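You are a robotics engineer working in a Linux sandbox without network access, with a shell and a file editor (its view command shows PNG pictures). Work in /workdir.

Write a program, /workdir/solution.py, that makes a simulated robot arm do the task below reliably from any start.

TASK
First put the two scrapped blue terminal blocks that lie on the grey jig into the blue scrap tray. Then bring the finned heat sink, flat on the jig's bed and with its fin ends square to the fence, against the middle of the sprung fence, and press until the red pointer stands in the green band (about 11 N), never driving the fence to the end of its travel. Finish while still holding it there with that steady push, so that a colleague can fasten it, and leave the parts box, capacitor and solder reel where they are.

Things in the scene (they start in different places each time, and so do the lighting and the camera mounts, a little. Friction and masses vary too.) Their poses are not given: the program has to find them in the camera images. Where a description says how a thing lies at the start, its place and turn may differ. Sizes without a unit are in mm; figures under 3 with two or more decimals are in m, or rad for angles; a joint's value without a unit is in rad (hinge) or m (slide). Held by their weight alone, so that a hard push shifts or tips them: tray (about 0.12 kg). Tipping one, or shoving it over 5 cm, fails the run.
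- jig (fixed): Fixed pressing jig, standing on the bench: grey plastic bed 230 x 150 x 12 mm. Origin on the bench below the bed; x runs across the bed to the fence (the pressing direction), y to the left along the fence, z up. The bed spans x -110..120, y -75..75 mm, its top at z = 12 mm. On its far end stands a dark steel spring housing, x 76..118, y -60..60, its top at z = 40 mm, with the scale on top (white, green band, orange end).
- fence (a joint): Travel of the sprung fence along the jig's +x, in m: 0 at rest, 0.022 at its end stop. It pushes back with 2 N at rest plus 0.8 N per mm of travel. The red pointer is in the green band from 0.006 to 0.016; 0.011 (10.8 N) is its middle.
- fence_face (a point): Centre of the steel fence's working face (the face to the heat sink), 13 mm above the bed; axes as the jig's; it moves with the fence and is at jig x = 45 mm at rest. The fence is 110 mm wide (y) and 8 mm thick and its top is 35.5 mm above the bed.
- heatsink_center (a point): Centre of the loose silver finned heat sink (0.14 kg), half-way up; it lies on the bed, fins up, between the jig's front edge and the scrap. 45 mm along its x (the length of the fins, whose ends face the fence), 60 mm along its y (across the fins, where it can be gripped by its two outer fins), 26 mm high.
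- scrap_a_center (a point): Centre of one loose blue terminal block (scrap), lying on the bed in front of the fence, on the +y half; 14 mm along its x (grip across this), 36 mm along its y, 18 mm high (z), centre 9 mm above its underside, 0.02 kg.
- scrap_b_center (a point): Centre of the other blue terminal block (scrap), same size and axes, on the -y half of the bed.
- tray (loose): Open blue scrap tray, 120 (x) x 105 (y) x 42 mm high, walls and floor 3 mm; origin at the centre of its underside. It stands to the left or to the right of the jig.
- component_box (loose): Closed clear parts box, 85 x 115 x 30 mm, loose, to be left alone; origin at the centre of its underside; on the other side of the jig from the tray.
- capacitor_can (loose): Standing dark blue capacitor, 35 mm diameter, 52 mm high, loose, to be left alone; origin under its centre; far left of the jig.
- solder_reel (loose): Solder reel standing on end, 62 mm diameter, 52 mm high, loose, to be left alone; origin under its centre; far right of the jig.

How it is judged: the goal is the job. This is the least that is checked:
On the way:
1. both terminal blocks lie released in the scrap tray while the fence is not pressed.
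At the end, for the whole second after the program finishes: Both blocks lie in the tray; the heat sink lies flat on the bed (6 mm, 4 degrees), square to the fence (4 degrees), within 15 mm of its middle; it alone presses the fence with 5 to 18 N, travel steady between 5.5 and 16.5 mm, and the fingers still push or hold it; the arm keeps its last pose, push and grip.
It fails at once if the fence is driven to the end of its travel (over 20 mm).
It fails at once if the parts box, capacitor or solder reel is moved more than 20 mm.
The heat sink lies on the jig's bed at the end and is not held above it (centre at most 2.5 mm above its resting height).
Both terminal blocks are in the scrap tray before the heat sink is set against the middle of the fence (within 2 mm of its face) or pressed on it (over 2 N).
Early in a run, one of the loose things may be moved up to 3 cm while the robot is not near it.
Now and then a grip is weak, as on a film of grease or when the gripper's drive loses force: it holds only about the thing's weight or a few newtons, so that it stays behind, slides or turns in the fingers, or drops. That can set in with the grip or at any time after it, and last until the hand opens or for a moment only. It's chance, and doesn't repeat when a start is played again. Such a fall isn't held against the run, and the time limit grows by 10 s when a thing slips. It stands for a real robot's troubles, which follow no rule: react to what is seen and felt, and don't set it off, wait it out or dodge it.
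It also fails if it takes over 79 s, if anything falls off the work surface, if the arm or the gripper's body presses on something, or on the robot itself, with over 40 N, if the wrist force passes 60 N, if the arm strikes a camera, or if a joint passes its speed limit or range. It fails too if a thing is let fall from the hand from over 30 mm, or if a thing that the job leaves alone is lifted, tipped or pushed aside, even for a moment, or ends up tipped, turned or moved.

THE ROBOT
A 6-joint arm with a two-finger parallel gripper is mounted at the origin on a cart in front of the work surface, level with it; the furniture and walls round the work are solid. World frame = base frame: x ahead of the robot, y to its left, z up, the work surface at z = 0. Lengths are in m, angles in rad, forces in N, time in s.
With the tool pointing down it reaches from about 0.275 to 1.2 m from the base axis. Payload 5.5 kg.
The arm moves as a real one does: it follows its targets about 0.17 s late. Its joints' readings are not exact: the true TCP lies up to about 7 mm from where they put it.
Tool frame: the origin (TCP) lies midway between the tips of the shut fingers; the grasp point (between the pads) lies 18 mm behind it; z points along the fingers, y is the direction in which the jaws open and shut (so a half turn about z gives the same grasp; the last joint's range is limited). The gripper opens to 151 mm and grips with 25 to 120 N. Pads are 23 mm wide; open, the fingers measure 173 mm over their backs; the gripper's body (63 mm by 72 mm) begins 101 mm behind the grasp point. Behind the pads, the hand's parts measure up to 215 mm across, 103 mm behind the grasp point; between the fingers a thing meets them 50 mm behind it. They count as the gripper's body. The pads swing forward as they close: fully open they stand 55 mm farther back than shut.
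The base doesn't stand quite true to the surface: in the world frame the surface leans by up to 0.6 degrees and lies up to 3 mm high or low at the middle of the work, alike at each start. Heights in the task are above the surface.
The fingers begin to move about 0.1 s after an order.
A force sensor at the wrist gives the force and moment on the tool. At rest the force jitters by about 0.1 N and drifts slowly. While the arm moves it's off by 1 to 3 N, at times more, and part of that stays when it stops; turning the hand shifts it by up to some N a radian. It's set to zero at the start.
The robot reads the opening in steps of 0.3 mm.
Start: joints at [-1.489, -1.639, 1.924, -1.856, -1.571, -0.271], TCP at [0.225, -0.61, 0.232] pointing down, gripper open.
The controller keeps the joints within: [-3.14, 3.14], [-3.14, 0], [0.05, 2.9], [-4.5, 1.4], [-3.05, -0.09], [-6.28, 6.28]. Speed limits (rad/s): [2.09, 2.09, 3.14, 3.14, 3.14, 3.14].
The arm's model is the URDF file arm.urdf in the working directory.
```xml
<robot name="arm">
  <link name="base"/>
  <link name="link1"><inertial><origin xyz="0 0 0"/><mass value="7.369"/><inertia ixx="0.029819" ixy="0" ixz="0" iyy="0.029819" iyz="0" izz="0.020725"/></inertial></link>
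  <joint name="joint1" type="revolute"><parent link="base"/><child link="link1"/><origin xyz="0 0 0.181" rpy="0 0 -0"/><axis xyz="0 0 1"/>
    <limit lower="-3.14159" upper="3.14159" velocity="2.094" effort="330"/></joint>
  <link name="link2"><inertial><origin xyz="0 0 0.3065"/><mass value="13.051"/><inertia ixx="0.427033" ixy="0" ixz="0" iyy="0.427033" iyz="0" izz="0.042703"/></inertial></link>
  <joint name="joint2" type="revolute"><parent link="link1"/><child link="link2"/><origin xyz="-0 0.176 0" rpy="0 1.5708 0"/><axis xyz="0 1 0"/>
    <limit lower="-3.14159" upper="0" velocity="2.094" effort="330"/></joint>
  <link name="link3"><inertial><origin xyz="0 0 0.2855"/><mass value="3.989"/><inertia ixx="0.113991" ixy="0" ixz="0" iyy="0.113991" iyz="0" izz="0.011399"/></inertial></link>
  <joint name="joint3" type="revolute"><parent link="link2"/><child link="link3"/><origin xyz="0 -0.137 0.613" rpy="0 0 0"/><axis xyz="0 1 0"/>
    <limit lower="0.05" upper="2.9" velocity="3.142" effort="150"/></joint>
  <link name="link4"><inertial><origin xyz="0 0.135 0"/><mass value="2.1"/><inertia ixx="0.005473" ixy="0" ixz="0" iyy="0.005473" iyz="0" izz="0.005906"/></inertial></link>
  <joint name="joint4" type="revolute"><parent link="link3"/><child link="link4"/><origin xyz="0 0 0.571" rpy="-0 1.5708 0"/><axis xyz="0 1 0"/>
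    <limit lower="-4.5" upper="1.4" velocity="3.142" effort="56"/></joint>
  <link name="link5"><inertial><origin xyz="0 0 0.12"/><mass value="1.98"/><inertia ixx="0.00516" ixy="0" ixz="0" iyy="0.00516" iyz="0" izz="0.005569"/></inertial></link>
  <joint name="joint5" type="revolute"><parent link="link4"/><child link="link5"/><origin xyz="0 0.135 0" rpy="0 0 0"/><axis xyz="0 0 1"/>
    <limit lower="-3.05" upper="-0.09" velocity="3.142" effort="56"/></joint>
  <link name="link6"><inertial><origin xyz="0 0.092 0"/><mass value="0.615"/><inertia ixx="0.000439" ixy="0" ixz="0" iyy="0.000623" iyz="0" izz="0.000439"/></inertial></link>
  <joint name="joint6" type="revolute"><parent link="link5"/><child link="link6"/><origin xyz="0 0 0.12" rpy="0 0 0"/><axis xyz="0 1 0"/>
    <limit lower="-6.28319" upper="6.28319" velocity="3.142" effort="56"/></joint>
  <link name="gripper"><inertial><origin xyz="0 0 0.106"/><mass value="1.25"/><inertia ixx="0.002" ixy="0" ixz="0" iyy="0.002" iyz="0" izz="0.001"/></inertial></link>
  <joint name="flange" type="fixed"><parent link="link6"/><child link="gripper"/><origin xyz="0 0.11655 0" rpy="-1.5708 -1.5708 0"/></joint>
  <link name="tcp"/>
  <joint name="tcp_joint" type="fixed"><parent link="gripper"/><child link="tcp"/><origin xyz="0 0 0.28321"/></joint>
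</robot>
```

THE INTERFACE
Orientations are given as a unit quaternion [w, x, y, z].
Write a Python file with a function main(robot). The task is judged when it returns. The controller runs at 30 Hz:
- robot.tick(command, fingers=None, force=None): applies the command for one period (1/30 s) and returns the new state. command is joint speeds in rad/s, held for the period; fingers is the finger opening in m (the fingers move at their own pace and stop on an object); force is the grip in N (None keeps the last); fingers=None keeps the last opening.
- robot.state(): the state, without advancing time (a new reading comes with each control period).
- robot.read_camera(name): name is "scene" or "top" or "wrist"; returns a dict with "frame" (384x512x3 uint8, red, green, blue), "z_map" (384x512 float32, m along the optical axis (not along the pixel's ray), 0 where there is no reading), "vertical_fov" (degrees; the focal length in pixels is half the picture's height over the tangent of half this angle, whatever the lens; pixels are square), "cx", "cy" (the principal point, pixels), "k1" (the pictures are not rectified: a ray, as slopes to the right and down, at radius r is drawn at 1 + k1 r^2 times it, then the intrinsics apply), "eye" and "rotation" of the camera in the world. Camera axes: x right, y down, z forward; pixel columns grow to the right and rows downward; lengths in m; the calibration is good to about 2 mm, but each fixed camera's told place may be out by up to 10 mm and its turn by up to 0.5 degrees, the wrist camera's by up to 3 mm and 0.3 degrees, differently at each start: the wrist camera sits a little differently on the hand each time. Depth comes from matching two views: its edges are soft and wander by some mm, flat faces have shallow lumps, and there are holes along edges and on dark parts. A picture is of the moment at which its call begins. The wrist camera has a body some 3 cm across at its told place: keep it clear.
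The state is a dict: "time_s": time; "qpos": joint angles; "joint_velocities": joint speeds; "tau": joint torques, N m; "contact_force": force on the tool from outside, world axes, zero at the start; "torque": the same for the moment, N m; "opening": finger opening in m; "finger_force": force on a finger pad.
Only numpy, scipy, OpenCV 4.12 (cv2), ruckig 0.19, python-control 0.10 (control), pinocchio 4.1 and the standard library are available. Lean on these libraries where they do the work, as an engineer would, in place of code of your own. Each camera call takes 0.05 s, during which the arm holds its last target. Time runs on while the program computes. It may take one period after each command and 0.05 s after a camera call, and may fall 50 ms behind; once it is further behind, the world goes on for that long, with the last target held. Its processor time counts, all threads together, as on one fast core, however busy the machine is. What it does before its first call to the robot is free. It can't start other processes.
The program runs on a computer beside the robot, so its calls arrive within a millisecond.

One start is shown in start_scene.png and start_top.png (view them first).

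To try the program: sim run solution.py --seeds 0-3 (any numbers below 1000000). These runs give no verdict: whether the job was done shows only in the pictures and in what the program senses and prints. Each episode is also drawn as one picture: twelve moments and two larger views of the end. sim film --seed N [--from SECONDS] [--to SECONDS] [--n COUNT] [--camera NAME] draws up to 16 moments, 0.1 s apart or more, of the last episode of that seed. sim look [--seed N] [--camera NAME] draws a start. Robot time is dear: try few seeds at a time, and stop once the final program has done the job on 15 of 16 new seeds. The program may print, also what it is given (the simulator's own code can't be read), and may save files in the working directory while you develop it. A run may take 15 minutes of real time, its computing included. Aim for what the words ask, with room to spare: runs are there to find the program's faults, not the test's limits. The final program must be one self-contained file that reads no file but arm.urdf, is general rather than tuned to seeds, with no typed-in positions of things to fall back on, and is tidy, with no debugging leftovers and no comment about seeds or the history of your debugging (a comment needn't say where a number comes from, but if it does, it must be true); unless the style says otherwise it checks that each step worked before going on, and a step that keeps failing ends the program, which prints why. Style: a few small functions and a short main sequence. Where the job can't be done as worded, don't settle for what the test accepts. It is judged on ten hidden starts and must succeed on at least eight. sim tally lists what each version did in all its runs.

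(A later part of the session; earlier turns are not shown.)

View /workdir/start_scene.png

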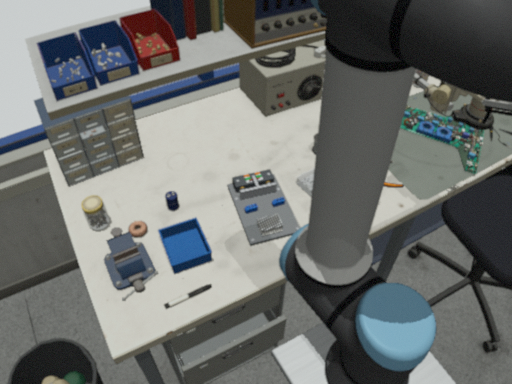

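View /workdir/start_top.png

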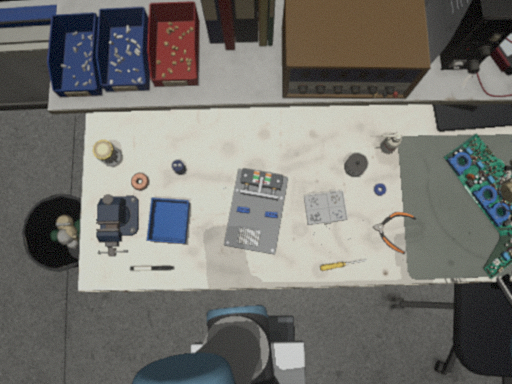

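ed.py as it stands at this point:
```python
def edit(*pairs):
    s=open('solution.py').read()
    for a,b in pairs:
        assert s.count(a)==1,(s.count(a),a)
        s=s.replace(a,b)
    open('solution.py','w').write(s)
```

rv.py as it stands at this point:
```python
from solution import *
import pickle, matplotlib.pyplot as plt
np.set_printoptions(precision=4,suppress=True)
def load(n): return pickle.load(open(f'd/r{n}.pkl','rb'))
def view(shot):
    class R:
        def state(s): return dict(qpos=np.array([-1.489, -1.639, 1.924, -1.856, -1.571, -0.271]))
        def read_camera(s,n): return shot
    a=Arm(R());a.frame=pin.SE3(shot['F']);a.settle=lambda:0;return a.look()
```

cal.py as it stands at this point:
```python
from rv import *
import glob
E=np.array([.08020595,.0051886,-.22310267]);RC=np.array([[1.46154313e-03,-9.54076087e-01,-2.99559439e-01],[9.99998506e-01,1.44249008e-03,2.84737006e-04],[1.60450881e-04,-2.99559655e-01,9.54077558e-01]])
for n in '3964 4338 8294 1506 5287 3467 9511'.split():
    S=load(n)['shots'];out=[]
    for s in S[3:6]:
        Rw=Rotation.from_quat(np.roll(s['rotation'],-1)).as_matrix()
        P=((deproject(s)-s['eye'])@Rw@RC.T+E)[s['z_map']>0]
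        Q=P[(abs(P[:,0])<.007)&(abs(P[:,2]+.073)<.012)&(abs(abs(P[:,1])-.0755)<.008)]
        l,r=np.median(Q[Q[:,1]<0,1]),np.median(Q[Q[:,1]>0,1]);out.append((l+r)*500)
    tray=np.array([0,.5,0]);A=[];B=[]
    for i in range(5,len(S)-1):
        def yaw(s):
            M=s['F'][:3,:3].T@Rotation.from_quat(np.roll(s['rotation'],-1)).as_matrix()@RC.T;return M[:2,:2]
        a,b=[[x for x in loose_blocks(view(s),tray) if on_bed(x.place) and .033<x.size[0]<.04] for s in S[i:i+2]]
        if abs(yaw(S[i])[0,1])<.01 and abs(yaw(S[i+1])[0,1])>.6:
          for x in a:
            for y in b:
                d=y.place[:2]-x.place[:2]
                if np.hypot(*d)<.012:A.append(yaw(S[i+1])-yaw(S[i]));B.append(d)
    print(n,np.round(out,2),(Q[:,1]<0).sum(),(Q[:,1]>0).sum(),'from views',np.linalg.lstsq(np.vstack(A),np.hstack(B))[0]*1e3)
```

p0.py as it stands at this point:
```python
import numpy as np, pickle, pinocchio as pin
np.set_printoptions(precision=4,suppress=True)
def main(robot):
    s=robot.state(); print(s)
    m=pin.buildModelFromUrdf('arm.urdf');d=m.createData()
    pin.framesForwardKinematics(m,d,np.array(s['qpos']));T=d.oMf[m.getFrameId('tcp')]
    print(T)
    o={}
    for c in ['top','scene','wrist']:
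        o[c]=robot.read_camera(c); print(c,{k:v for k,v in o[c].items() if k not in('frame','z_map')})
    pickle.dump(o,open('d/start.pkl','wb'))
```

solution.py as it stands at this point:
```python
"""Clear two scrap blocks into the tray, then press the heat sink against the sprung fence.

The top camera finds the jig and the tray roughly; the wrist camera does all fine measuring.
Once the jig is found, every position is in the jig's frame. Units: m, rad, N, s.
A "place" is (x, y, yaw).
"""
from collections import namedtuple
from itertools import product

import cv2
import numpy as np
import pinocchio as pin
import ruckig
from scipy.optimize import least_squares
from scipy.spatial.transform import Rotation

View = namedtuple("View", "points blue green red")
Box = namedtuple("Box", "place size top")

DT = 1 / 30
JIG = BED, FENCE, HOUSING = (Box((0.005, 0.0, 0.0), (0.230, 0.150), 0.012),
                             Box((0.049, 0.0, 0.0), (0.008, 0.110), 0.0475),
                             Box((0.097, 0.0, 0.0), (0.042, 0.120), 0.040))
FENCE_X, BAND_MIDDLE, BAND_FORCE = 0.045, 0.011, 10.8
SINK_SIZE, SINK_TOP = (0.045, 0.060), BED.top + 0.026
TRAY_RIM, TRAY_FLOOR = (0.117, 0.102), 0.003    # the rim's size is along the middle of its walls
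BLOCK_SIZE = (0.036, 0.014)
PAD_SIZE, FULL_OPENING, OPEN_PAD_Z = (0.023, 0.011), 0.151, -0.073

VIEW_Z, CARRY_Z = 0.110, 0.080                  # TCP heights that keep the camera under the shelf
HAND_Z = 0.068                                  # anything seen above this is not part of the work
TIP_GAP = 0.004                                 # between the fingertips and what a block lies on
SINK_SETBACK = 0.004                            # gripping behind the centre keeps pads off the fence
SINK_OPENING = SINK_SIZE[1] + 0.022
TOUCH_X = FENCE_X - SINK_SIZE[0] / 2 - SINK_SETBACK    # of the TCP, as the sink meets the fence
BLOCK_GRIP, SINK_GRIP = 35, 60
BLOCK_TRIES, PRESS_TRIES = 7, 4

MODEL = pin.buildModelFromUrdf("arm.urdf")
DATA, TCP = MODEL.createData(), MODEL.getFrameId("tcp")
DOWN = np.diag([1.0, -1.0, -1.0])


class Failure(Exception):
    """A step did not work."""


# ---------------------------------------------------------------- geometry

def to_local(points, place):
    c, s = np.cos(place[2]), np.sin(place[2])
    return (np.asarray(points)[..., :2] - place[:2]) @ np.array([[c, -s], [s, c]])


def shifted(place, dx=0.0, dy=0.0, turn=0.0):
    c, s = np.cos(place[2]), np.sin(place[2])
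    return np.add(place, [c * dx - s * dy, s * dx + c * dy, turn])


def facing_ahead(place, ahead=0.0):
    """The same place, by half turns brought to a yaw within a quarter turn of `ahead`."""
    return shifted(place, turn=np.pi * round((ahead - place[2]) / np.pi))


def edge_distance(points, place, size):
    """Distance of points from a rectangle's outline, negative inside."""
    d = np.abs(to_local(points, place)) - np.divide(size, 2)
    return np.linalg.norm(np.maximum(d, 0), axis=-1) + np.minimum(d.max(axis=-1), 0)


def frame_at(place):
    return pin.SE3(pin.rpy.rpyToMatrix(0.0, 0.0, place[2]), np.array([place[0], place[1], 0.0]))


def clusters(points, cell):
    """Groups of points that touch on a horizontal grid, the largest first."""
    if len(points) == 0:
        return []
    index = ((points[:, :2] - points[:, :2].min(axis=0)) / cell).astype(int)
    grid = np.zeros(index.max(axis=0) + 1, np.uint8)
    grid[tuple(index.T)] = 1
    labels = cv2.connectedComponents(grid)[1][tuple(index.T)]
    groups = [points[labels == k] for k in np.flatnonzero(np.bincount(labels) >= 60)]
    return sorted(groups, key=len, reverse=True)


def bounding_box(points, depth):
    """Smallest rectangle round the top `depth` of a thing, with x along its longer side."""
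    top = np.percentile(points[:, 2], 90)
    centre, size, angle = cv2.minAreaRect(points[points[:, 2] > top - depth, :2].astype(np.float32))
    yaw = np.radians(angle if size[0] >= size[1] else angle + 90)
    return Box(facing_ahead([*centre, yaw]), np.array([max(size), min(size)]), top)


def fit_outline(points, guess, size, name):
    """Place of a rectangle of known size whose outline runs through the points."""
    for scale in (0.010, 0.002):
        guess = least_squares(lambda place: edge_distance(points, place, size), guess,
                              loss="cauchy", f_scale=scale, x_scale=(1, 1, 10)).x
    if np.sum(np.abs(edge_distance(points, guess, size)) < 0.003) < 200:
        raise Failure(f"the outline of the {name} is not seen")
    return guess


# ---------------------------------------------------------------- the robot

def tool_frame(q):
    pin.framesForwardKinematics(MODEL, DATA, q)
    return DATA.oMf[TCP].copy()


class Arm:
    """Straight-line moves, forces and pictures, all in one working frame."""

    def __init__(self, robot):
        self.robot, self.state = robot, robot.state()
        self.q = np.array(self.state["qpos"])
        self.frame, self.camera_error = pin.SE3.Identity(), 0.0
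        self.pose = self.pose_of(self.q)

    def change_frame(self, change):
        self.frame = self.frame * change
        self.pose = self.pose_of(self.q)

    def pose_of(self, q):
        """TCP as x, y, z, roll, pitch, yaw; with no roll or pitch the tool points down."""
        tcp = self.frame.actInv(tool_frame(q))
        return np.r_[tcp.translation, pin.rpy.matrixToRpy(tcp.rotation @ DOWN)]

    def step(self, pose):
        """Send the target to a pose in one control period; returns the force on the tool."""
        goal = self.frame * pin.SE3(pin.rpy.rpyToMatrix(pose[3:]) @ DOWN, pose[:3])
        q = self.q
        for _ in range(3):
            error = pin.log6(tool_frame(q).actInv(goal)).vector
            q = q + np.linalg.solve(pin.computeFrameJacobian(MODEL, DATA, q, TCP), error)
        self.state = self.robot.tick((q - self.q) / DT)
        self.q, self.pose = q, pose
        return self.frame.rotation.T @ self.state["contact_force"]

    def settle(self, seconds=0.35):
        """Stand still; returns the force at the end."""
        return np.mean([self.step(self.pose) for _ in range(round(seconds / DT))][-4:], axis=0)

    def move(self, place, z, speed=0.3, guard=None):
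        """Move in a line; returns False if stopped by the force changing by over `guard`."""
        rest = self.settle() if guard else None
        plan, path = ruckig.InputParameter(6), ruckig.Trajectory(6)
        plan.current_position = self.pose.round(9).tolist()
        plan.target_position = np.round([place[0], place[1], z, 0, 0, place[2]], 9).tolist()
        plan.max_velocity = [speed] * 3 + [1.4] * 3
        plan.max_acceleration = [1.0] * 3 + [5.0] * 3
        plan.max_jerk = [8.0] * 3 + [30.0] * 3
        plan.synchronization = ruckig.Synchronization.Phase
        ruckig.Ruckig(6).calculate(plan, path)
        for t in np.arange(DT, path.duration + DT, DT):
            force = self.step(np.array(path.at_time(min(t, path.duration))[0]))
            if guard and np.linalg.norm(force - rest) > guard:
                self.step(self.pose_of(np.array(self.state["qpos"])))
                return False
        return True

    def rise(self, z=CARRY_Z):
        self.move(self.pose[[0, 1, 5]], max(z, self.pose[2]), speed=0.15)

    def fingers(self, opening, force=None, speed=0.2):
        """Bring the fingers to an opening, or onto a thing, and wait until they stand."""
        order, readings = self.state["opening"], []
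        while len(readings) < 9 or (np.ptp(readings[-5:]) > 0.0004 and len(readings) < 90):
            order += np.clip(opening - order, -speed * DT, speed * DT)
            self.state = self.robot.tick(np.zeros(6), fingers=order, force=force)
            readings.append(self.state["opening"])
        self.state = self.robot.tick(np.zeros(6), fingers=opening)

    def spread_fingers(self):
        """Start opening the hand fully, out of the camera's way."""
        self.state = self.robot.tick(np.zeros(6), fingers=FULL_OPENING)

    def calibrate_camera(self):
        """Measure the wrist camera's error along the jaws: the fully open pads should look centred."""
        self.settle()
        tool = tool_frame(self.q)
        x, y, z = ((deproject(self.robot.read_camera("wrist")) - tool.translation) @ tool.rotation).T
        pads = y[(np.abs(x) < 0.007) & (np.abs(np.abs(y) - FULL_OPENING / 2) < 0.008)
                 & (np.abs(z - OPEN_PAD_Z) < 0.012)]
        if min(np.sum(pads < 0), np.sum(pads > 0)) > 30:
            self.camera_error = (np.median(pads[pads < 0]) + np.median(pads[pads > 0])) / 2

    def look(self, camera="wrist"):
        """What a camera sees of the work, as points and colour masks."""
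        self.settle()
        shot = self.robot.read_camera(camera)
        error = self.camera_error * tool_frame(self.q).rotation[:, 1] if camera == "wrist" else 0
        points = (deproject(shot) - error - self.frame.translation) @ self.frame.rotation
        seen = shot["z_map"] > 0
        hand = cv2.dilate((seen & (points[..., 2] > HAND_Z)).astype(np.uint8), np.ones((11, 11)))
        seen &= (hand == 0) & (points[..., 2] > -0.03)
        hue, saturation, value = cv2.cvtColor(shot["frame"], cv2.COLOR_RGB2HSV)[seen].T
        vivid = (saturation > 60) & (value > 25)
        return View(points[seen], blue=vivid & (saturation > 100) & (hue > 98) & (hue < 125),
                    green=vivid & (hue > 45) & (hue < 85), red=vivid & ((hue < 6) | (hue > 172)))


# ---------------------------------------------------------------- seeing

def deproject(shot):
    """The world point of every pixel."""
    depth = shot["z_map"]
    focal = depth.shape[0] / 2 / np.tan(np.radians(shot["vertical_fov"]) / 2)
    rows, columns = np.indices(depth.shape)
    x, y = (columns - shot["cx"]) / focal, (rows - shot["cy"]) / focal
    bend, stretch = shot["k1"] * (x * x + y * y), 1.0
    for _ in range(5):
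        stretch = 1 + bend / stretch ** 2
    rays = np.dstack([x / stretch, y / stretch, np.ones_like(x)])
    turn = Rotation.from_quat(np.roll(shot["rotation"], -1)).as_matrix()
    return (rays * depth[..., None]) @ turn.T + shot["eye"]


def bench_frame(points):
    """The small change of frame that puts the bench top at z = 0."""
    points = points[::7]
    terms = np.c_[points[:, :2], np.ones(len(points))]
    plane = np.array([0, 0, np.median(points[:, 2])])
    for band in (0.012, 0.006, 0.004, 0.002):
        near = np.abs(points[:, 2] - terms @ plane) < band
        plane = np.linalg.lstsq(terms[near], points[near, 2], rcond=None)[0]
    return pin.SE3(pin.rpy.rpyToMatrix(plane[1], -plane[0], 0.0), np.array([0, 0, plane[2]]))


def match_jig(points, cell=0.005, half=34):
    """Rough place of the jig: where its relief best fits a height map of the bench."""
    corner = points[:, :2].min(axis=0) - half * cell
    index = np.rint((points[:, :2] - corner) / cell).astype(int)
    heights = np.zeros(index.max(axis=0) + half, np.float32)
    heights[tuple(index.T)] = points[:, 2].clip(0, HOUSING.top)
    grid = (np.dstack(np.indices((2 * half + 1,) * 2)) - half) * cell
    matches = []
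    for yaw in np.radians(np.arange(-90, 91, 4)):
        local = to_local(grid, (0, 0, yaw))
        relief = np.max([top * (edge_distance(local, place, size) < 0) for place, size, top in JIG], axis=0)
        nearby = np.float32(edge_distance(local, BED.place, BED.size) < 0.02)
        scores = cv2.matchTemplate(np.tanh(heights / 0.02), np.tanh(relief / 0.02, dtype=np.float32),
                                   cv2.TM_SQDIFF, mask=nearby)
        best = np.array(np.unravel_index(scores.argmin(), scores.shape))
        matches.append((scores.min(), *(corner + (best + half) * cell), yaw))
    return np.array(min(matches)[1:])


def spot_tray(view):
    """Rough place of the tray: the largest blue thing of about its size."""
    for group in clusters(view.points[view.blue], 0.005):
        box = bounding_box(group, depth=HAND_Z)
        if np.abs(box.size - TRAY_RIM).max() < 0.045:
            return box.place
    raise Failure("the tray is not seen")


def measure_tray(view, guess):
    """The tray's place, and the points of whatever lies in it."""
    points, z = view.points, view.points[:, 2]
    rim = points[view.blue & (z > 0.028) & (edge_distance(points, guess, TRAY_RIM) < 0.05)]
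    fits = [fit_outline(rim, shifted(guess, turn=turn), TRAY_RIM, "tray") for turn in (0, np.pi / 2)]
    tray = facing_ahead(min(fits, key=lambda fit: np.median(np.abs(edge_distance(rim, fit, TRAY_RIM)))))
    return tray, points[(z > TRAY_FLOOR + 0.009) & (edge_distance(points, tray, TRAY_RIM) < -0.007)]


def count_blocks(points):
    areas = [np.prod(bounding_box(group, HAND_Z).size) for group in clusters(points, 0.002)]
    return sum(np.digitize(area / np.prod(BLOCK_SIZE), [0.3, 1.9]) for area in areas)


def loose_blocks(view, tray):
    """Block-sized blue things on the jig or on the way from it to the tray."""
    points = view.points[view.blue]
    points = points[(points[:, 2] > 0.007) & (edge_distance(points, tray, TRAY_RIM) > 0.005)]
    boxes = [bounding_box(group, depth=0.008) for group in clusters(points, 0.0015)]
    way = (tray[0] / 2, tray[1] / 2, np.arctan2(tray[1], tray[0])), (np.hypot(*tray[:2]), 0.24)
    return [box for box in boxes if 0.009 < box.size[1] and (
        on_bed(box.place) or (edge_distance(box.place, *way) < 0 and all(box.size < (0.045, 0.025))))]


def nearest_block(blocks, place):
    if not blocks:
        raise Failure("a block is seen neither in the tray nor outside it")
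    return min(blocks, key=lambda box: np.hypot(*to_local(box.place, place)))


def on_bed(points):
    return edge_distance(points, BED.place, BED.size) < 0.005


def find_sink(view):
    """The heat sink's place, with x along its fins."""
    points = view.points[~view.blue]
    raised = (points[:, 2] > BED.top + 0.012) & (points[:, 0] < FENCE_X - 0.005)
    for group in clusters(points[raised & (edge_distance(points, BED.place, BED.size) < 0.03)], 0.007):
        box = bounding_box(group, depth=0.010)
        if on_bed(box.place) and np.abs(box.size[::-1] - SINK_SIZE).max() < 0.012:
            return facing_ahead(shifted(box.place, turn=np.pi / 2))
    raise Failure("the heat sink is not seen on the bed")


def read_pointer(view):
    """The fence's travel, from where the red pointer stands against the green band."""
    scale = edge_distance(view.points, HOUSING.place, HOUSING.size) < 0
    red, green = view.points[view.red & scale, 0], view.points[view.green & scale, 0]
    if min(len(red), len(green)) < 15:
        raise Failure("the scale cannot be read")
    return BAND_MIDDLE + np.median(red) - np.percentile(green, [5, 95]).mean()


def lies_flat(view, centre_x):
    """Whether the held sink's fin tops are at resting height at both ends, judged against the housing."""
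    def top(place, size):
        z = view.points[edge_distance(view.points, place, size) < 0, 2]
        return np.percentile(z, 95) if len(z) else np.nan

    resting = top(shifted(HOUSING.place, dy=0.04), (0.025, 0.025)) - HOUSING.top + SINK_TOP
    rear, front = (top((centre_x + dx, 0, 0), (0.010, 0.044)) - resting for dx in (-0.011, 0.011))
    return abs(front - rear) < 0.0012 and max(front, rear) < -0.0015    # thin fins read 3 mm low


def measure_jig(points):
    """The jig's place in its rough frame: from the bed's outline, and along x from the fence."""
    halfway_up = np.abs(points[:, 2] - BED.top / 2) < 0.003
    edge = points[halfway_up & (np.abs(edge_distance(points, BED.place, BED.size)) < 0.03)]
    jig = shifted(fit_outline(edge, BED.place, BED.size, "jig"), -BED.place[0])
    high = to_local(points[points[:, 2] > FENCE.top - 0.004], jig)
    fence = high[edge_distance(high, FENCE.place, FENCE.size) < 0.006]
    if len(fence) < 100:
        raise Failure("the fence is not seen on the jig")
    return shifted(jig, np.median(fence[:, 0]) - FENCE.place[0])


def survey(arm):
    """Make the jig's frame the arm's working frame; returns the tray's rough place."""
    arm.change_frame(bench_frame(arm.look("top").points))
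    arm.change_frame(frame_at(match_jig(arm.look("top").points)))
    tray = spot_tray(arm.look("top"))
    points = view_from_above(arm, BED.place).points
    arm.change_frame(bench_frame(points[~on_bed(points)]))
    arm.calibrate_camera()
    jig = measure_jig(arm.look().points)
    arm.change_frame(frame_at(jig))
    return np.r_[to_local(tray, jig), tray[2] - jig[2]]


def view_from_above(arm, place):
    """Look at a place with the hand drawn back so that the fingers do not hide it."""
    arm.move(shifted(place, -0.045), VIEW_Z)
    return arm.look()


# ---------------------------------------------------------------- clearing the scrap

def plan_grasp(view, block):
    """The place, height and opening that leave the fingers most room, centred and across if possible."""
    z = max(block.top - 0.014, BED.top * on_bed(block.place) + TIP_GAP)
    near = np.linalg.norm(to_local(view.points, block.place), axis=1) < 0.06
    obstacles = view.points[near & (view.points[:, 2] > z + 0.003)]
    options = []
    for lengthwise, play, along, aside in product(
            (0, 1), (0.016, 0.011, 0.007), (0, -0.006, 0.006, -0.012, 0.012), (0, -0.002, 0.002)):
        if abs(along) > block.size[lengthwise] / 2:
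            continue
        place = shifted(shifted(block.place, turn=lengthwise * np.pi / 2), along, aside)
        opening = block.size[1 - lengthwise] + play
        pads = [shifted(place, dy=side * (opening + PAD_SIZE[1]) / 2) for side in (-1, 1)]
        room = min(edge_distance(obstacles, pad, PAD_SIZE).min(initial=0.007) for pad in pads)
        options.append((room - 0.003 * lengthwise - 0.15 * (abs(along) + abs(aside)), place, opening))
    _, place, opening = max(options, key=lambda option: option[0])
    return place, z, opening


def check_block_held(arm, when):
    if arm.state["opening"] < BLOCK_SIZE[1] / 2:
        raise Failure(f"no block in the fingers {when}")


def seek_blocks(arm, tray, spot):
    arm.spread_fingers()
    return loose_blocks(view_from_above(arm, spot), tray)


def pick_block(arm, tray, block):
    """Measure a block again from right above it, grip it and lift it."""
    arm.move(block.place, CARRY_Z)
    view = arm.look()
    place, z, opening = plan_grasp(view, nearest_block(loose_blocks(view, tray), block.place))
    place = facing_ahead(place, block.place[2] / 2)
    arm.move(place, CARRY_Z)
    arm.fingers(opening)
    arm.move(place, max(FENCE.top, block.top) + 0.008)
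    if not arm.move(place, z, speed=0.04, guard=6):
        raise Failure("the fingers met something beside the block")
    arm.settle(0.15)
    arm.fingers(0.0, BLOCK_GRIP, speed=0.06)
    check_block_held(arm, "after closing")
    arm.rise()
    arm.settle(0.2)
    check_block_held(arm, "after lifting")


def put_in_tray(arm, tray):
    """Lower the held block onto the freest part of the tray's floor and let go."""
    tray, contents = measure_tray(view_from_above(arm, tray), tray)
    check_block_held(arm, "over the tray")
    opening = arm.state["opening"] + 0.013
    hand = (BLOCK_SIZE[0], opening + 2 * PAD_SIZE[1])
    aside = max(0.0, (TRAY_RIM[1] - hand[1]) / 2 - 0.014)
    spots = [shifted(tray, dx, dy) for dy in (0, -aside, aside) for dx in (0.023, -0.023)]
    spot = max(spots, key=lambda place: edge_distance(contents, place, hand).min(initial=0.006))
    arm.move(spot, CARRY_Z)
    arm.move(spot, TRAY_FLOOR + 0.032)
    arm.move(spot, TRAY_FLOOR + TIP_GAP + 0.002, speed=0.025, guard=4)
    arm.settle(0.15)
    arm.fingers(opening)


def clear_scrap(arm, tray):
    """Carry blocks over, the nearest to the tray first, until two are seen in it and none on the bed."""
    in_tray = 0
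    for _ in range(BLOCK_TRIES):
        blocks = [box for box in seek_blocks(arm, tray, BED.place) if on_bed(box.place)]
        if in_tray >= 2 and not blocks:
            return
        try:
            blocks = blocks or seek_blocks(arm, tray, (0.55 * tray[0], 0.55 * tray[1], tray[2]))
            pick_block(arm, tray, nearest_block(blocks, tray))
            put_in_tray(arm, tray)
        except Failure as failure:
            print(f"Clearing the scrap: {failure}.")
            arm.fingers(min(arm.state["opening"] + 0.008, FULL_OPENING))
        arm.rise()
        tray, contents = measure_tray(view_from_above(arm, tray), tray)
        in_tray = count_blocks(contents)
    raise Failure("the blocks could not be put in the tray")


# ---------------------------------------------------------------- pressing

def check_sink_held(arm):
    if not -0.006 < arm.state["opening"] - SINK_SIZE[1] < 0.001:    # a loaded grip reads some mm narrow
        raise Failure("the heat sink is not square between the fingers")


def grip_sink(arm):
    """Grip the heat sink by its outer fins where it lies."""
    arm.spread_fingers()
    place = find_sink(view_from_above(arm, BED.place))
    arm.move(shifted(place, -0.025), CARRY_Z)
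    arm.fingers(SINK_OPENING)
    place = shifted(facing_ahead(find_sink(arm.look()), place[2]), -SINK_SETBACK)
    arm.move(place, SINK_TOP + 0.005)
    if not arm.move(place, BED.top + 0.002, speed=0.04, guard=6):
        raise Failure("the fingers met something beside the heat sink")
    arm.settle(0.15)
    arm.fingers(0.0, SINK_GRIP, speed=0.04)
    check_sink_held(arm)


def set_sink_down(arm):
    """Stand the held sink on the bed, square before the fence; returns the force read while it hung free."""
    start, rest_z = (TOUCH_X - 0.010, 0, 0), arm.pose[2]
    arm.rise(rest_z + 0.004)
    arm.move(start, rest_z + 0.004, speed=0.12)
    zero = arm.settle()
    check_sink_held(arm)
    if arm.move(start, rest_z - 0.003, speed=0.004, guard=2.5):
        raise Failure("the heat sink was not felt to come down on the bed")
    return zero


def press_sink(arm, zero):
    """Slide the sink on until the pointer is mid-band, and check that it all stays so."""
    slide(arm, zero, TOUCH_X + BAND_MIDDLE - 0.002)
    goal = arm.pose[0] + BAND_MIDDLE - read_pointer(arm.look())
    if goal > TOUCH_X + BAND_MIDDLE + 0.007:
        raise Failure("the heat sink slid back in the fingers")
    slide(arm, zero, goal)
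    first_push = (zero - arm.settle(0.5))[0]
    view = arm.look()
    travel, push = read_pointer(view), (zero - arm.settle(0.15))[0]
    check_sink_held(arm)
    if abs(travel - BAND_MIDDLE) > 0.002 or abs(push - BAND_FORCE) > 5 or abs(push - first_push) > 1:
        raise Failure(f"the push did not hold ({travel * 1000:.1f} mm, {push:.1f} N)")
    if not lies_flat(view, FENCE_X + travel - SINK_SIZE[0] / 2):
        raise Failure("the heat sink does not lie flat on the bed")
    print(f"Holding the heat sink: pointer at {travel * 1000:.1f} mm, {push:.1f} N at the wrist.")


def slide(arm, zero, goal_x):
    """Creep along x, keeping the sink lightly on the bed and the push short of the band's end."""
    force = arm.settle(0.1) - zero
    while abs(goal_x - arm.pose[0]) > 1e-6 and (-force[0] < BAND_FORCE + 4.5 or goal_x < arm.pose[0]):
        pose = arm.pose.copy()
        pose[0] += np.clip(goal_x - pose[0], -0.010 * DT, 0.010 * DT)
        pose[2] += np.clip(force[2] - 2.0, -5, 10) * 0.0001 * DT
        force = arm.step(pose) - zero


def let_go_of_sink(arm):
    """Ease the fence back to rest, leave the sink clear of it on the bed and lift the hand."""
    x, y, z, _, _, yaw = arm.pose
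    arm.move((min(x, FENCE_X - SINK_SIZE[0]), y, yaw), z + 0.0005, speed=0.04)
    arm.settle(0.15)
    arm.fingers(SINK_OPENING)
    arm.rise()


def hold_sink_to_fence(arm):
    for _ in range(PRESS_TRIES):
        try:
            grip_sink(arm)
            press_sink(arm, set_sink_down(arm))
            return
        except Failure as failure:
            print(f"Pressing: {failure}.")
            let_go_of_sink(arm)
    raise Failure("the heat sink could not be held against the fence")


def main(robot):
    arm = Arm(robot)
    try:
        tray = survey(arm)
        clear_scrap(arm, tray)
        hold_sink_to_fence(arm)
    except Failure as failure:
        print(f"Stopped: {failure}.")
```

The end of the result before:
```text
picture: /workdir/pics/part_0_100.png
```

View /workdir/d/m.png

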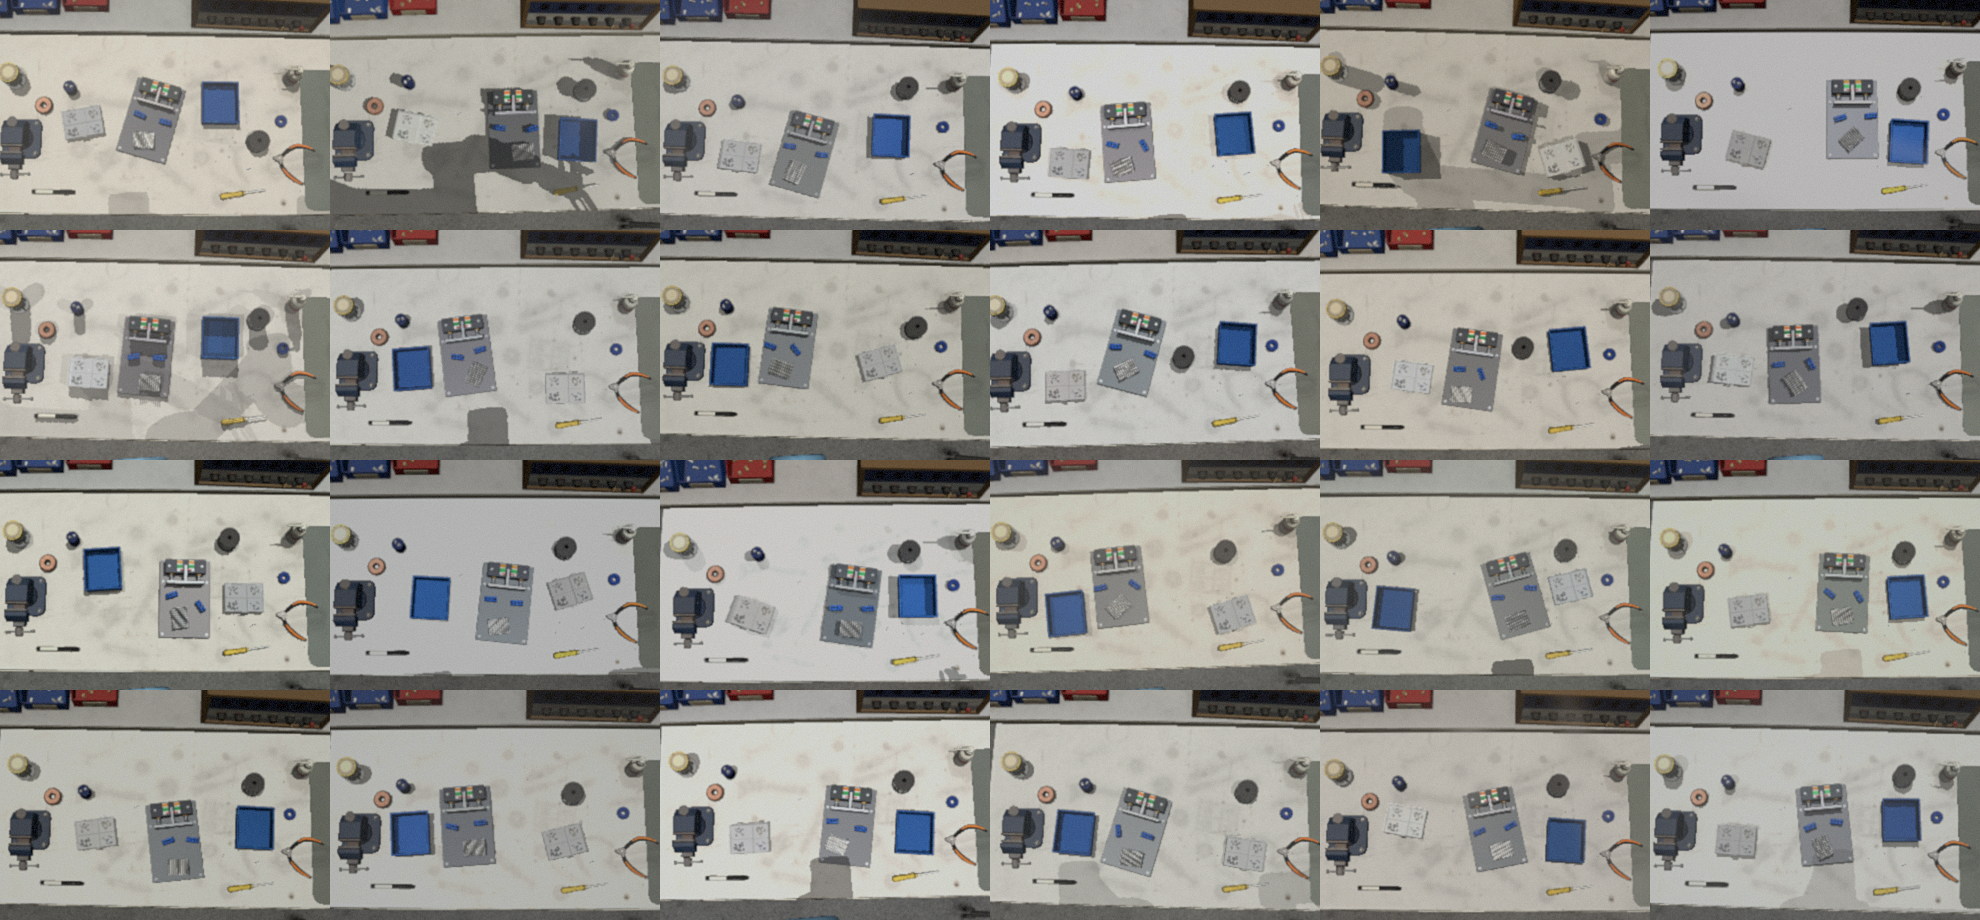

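```bash
cd /workdir; python3 - <<'E'
from ed import edit
edit(('''        self.frame, self.camera_error = pin.SE3.Identity(), 0.0
''','''        self.frame, self.camera_error = pin.SE3.Identity(), 0.0
        self.upright_reach = shelf_edge(robot.read_camera("top")) - WRIST_ROOM
'''),
('''    def move(self, place''','''    def pose_at(self, place, z):
        """The hand upright over a place, or leaning back as far as keeps the wrist off the shelf."""
        position = np.array([place[0], place[1], z])
        lean = max(0.0, self.frame.act(position)[0] - self.upright_reach) / WRIST_HEIGHT
        turn = pin.exp3(-lean * self.frame.rotation[1]) @ frame_at(place).rotation
        return np.r_[position, pin.rpy.matrixToRpy(turn)]

    def move(self, place'''),
('np.round([place[0], place[1], z, 0, 0, place[2]], 9).tolist()','self.pose_at(place, z).round(9).tolist()'),
('HAND_Z = 0.068 ','WRIST_ROOM, WRIST_HEIGHT = 0.075, 0.25          # from the tool axis to the shelf, this far above the TCP\nHAND_Z = 0.068 '),
('def bench_frame(','''def shelf_edge(shot):
    """World x of the nearest thing that overhangs the bench ahead of the arm."""
    x, y, z = deproject(shot)[shot["z_map"] > 0].T
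    overhang = x[(z > 0.25) & (x > 0.45) & (np.abs(y) < 0.4)]
    return np.percentile(overhang, 1) if len(overhang) else np.inf


def bench_frame('''))
E
python3 -c "
from rv import *
print([round(shelf_edge(load(n)['shots'][0]),4) for n in '3964 4338 8294 1506 5287 3467 9511'.split()])
o=pickle.load(open('d/start.pkl','rb'));s=o['scene'];P=deproject(s)
for r in range(84,104): print(r,P[r,110],s['frame'][r,110])
"; cat solution.py tail.py > dev.py; for s in 100 20 27; do sim run dev.py --seeds $s; done > o.txt; grep -vE "plan_grasp|loose_blocks" o.txt
```

```text
[np.float64(0.705), np.float64(0.7039), np.float64(0.7041), np.float64(0.7052), np.float64(0.7139), np.float64(0.7043), np.float64(0.6956)]
84 [0.7303 0.2203 0.3998] [142 145 140]
85 [0.7319 0.2207 0.3963] [164 166 161]
86 [0.7301 0.2217 0.3949] [171 172 165]
87 [0.7249 0.2233 0.3958] [171 173 166]
88 [0.7208 0.2247 0.3959] [171 173 167]
89 [0.7148 0.2265 0.3974] [170 172 166]
90 [0.7143 0.2272 0.3952] [171 174 167]
91 [0.7093 0.2288 0.396 ] [173 175 169]
92 [0.7053 0.2302 0.3961] [172 173 166]
93 [0.7008 0.2316 0.3966] [162 163 157]
94 [0.6971 0.2329 0.3966] [133 134 125]
95 [0.6966 0.2337 0.3944] [105 104  93]
96 [0.6959 0.2344 0.3924] [96 94 81]
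97 [0.6996 0.2344 0.3874] [95 93 80]
98 [0.7005 0.2349 0.3843] [95 92 81]
99 [0.709  0.234  0.3758] [97 94 81]
100 [0.7348 0.2301 0.3555] [97 97 84]
101 [0.7954 0.22   0.3108] [99 95 83]
102 [0.8566 0.2099 0.2653] [97 98 90]
103 [0.8848 0.2057 0.2426] [ 92  97 105]
seed 100: ran (49.82 s, 0.68 s of it while the program computed)
  peaks (forces smoothed over 0.04 s; joint_speed as a share of its limit): {'wrist_N': 13.98, 'joint_speed': 0.51}
  printed:
      0.8 2 match_jig [ 0.5728 -0.0265 -0.2443]
      0.8 2 frame_at [ 0.5728 -0.0265 -0.2419]
      1.6 3 spot_tray [ 0.0974 -0.1846  0.2419]
      1.6 3 frame_at [-0.04  0.    0.  ]
      5.4 6 frame_at [-0.0005  0.0136 -0.0369]
      5.5 6 frame_at [-0.04  0.    0.  ]
      6.2 7 frame_at [ 0.0073 -0.0427 -0.9998]
      8.2 8 frame_at [ 0.0095 -0.0397 -0.9981]
      9.7 8 frame_at [ 0.0095 -0.0397 -0.9981]
     10.5 8 frame_at [ 0.0095 -0.0397 -0.9981]
     12.3 8 frame_at [ 0.0095 -0.0397 -0.9981]
     13.3 8 frame_at [ 0.0618 -0.2068  0.2752]
     15.3 9 measure_tray (array([ 0.1126, -0.1612,  0.2773]), 0)
     15.3 9 frame_at [ 0.1347 -0.1549  0.2737]
     16.1 9 frame_at [ 0.1347 -0.1549  0.2737]
     17.1 9 frame_at [ 0.1347 -0.1549  0.2737]
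     18.8 9 frame_at [ 0.1347 -0.1549  0.2712]
     19.5 9 frame_at [ 0.0618 -0.2068  0.2752]
     20.6 10 measure_tray (array([ 0.1126, -0.1612,  0.2757]), 647)
     20.6 10 count_blocks 1
     20.7 10 frame_at [-0.04  0.    0.  ]
     22.2 11 frame_at [0.0081 0.0365 0.9888]
     24.0 12 frame_at [0.0099 0.0341 0.9875]
     25.4 12 frame_at [0.0099 0.0341 0.9875]
     26.2 12 frame_at [0.0099 0.0341 0.9875]
     28.1 12 frame_at [0.0099 0.0341 0.9875]
     28.9 12 frame_at [ 0.0693 -0.1735  0.2722]
     30.6 13 measure_tray (array([ 0.1128, -0.1608,  0.2745]), 580)
     30.6 13 frame_at [ 0.0907 -0.1671  0.271 ]
     31.1 13 frame_at [ 0.0907 -0.1671  0.271 ]
     32.0 13 frame_at [ 0.0907 -0.1671  0.271 ]
     33.7 13 frame_at [ 0.0907 -0.1671  0.271 ]
     34.5 13 frame_at [ 0.0693 -0.1735  0.2722]
     35.3 14 measure_tray (array([ 0.1129, -0.1608,  0.2745]), 1178)
     35.3 14 count_blocks 2
     35.4 14 frame_at [-0.04  0.    0.  ]
     36.9 15 frame_at [-0.04  0.    0.  ]
     37.2 16 find_sink [-0.0636  0.0044  0.2471]
     37.2 16 frame_at [-0.0879 -0.0018  0.2446]
     39.0 17 find_sink [-0.063   0.0033  0.2519]
     39.0 17 frame_at [-0.0668  0.0023  0.2493]
     39.9 17 frame_at [-0.0668  0.0023  0.2493]
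     41.9 17 frame_at [-0.0668  0.0023  0.2493]
     42.1 17 frame_at [0.0085 0.     0.    ]
     43.7 17 frame_at [0.0085 0.     0.    ]
     47.2 18 read_pointer 0.010080597151100781
     48.3 19 read_pointer 0.010854561771664148
    Holding the heat sink: pointer at 10.9 mm, 12.4 N at the wrist.
    d/r9496.pkl
seed 100 drawn, picture: /workdir/pics/film_20_100.png
1 run
seed 20: ran (48.53 s, 0.7 s of it while the program computed)
  peaks (forces smoothed over 0.04 s; joint_speed as a share of its limit): {'wrist_N': 13.86, 'joint_speed': 0.54}
  printed:
      0.8 2 match_jig [ 0.5397 -0.1097  0.0349]
      0.8 2 frame_at [ 0.5397 -0.1097  0.0349]
      1.6 3 spot_tray [-0.038  -0.1632 -0.0921]
      1.6 3 frame_at [-0.04  0.    0.  ]
      4.8 6 frame_at [ 0.0002  0.0047 -0.0218]
      4.9 6 frame_at [-0.04  0.    0.  ]
      5.5 7 frame_at [ 0.0026 -0.0538 -0.9738]
      7.3 8 frame_at [ 0.003  -0.0537 -0.9756]
      8.7 8 frame_at [ 0.003  -0.0537 -0.9756]
      9.5 8 frame_at [ 0.003  -0.0537 -0.9756]
     11.3 8 frame_at [ 0.003  -0.0537 -0.9756]
     12.3 8 frame_at [-0.0794 -0.1656 -0.0703]
     14.0 9 measure_tray (array([-0.0375, -0.2064, -0.0989]), 0)
     14.0 9 frame_at [-0.0146 -0.2086 -0.0988]
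     14.8 9 frame_at [-0.0146 -0.2086 -0.0988]
     15.7 9 frame_at [-0.0146 -0.2086 -0.0988]
     17.4 9 frame_at [-0.0146 -0.2086 -0.0988]
     18.1 9 frame_at [-0.0794 -0.1656 -0.0703]
     19.1 10 measure_tray (array([-0.0375, -0.2063, -0.0987]), 645)
     19.1 10 count_blocks 1
     19.3 10 frame_at [-0.04  0.    0.  ]
     20.6 11 frame_at [0.0085 0.0409 0.9821]
     22.5 12 frame_at [0.0094 0.0419 0.9869]
     23.9 12 frame_at [0.0094 0.0419 0.9869]
     24.7 12 frame_at [0.0094 0.0419 0.9869]
     26.6 12 frame_at [0.0094 0.0419 0.9869]
     27.5 12 frame_at [-0.0823 -0.2019 -0.0985]
     29.4 13 measure_tray (array([-0.0377, -0.2071, -0.0957]), 630)
     29.4 13 frame_at [-0.0605 -0.2049 -0.0956]
     30.0 13 frame_at [-0.0605 -0.2049 -0.0956]
     30.9 13 frame_at [-0.0605 -0.2049 -0.0956]
     32.6 13 frame_at [-0.0605 -0.2049 -0.0956]
     33.3 13 frame_at [-0.0823 -0.2019 -0.0985]
     34.2 14 measure_tray (array([-0.0377, -0.207 , -0.0941]), 1184)
     34.2 14 count_blocks 2
     34.3 14 frame_at [-0.04  0.    0.  ]
     35.8 15 frame_at [-0.04  0.    0.  ]
     36.2 16 find_sink [-0.0676 -0.0232  0.0615]
     36.2 16 frame_at [-0.0926 -0.0247  0.0615]
     37.9 17 find_sink [-0.0664 -0.0231  0.0751]
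     37.9 17 frame_at [-0.0704 -0.0234  0.0751]
     38.8 17 frame_at [-0.0704 -0.0234  0.0751]
     40.8 17 frame_at [-0.0704 -0.0234  0.0751]
     41.0 17 frame_at [0.0085 0.     0.    ]
     42.6 17 frame_at [0.0085 0.     0.    ]
     45.9 18 read_pointer 0.009622323802079849
     47.0 19 read_pointer 0.010902661858794502
    Holding the heat sink: pointer at 10.9 mm, 12.3 N at the wrist.
    d/r5440.pkl
seed 20 drawn, picture: /workdir/pics/film_21_20.png
1 run
seed 27: ran (48.03 s, 0.57 s of it while the program computed)
  peaks (forces smoothed over 0.04 s; joint_speed as a share of its limit): {'wrist_N': 14.97, 'joint_speed': 0.58}
  printed:
      0.8 2 match_jig [ 0.5696  0.0582 -0.1047]
      0.8 2 frame_at [ 0.5696  0.0582 -0.1045]
      1.6 3 spot_tray [-0.0721  0.1656  0.1165]
      1.6 3 frame_at [-0.04  0.    0.  ]
      5.6 6 frame_at [-0.0054 -0.0005 -0.0093]
      5.6 6 frame_at [-0.04  0.    0.  ]
      6.3 7 frame_at [0.0016 0.0528 0.9791]
      8.1 8 frame_at [0.0023 0.0539 0.9774]
      9.4 8 frame_at [0.0023 0.0539 0.9774]
     10.2 8 frame_at [0.0023 0.0539 0.9774]
     12.1 8 frame_at [0.0023 0.0539 0.9774]
     13.0 8 frame_at [-0.1129  0.1599  0.1255]
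     14.7 9 measure_tray (array([-0.0545,  0.1393,  0.1028]), 0)
     14.7 9 frame_at [-0.0316  0.1417  0.1026]
     15.5 9 frame_at [-0.0316  0.1417  0.1026]
     16.4 9 frame_at [-0.0316  0.1417  0.1026]
     18.1 9 frame_at [-0.0316  0.1417  0.1026]
     18.9 9 frame_at [-0.1129  0.1599  0.1255]
     19.9 10 measure_tray (array([-0.0543,  0.1393,  0.1026]), 758)
     19.9 10 count_blocks 1
     20.1 10 frame_at [-0.04  0.    0.  ]
     21.4 11 frame_at [ 0.0018 -0.0229  0.711 ]
     22.8 12 frame_at [ 0.0012 -0.0228  0.714 ]
     24.1 12 frame_at [ 0.0012 -0.0228  0.714 ]
     24.9 12 frame_at [ 0.0012 -0.0228  0.714 ]
     26.8 12 frame_at [ 0.0012 -0.0228  0.714 ]
     27.7 12 frame_at [-0.0991  0.1347  0.1024]
     29.0 13 measure_tray (array([-0.0542,  0.1385,  0.1041]), 712)
     29.0 13 frame_at [-0.0771  0.1361  0.1039]
     29.5 13 frame_at [-0.0771  0.1361  0.1039]
     30.5 13 frame_at [-0.0771  0.1361  0.1039]
     32.1 13 frame_at [-0.0771  0.1361  0.1039]
     32.9 13 frame_at [-0.0991  0.1347  0.1024]
     33.7 14 measure_tray (array([-0.0543,  0.1387,  0.1053]), 1360)
     33.7 14 count_blocks 2
     33.8 14 frame_at [-0.04  0.    0.  ]
     35.1 15 frame_at [-0.04  0.    0.  ]
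     35.5 16 find_sink [-0.0644  0.0113 -0.185 ]
     35.5 16 frame_at [-0.0889  0.0159 -0.184 ]
     37.2 17 find_sink [-0.0637  0.0118 -0.179 ]
     37.2 17 frame_at [-0.0676  0.0125 -0.1781]
     38.1 17 frame_at [-0.0676  0.0125 -0.1781]
     40.0 17 frame_at [-0.0676  0.0125 -0.1781]
     40.3 17 frame_at [0.0085 0.     0.    ]
     41.9 17 frame_at [0.0085 0.     0.    ]
     45.4 18 read_pointer 0.009954185600552015
     46.5 19 read_pointer 0.010931268104175232
    Holding the heat sink: pointer at 10.9 mm, 13.1 N at the wrist.
    d/r0620.pkl
seed 27 drawn, picture: /workdir/pics/film_22_27.png
1 run
```

```bash
cd /workdir; python3 - <<'E'
from ed import edit
edit(('SINK_SIZE[1] + 0.022','SINK_SIZE[1] + 0.017'))
E
md5sum solution.py; sim run solution.py --seeds 200-203; sim run solution.py --seeds 204-207
```

```text
a9e1eb0133a78304091fcc8a4724f664  solution.py
seed 200: ran (58.62 s, 0.55 s of it while the program computed)
  peaks (forces smoothed over 0.04 s; joint_speed as a share of its limit): {'wrist_N': 14.71, 'joint_speed': 0.59}
  printed:
    Pressing: the heat sink was not felt to come down on the bed.
    Holding the heat sink: pointer at 10.7 mm, 13.2 N at the wrist.
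seed 201: ran (48.88 s, 0.52 s of it while the program computed)
  peaks (forces smoothed over 0.04 s; joint_speed as a share of its limit): {'wrist_N': 23.5, 'joint_speed': 0.62}
  printed:
    Holding the heat sink: pointer at 10.9 mm, 12.3 N at the wrist.
seed 202: ran (49.46 s, 0.59 s of it while the program computed)
  peaks (forces smoothed over 0.04 s; joint_speed as a share of its limit): {'wrist_N': 14.07, 'joint_speed': 0.6}
  printed:
    Holding the heat sink: pointer at 10.6 mm, 12.2 N at the wrist.
seed 203: ran (49.59 s, 0.62 s of it while the program computed)
  peaks (forces smoothed over 0.04 s; joint_speed as a share of its limit): {'wrist_N': 14.07, 'joint_speed': 0.47}
  printed:
    Holding the heat sink: pointer at 10.9 mm, 12.4 N at the wrist.
seed 200 drawn, picture: /workdir/pics/film_26_200.png
seed 201 drawn, picture: /workdir/pics/film_26_201.png
seed 202 drawn, picture: /workdir/pics/film_26_202.png
seed 203 drawn, picture: /workdir/pics/film_26_203.png
4 run
seed 204: ran (47.71 s, 0.74 s of it while the program computed)
  peaks (forces smoothed over 0.04 s; joint_speed as a share of its limit): {'wrist_N': 25.61, 'joint_speed': 0.6}
  printed:
    Holding the heat sink: pointer at 11.0 mm, 13.3 N at the wrist.
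seed 205: ran (47.98 s, 0.55 s of it while the program computed)
  peaks (forces smoothed over 0.04 s; joint_speed as a share of its limit): {'wrist_N': 17.58, 'joint_speed': 0.48}
  printed:
    Holding the heat sink: pointer at 10.9 mm, 12.6 N at the wrist.
seed 206: ran (50.04 s, 0.78 s of it while the program computed)
  peaks (forces smoothed over 0.04 s; joint_speed as a share of its limit): {'wrist_N': 31.23, 'joint_speed': 0.48}
  printed:
    Holding the heat sink: pointer at 11.1 mm, 12.7 N at the wrist.
seed 207: ran (49.65 s, 0.68 s of it while the program computed)
  peaks (forces smoothed over 0.04 s; joint_speed as a share of its limit): {'wrist_N': 14.14, 'joint_speed': 0.59}
  printed:
    Holding the heat sink: pointer at 11.0 mm, 12.7 N at the wrist.
seed 204 drawn, picture: /workdir/pics/film_30_204.png
seed 205 drawn, picture: /workdir/pics/film_30_205.png
seed 206 drawn, picture: /workdir/pics/film_30_206.png
seed 207 drawn, picture: /workdir/pics/film_30_207.png
4 run
```

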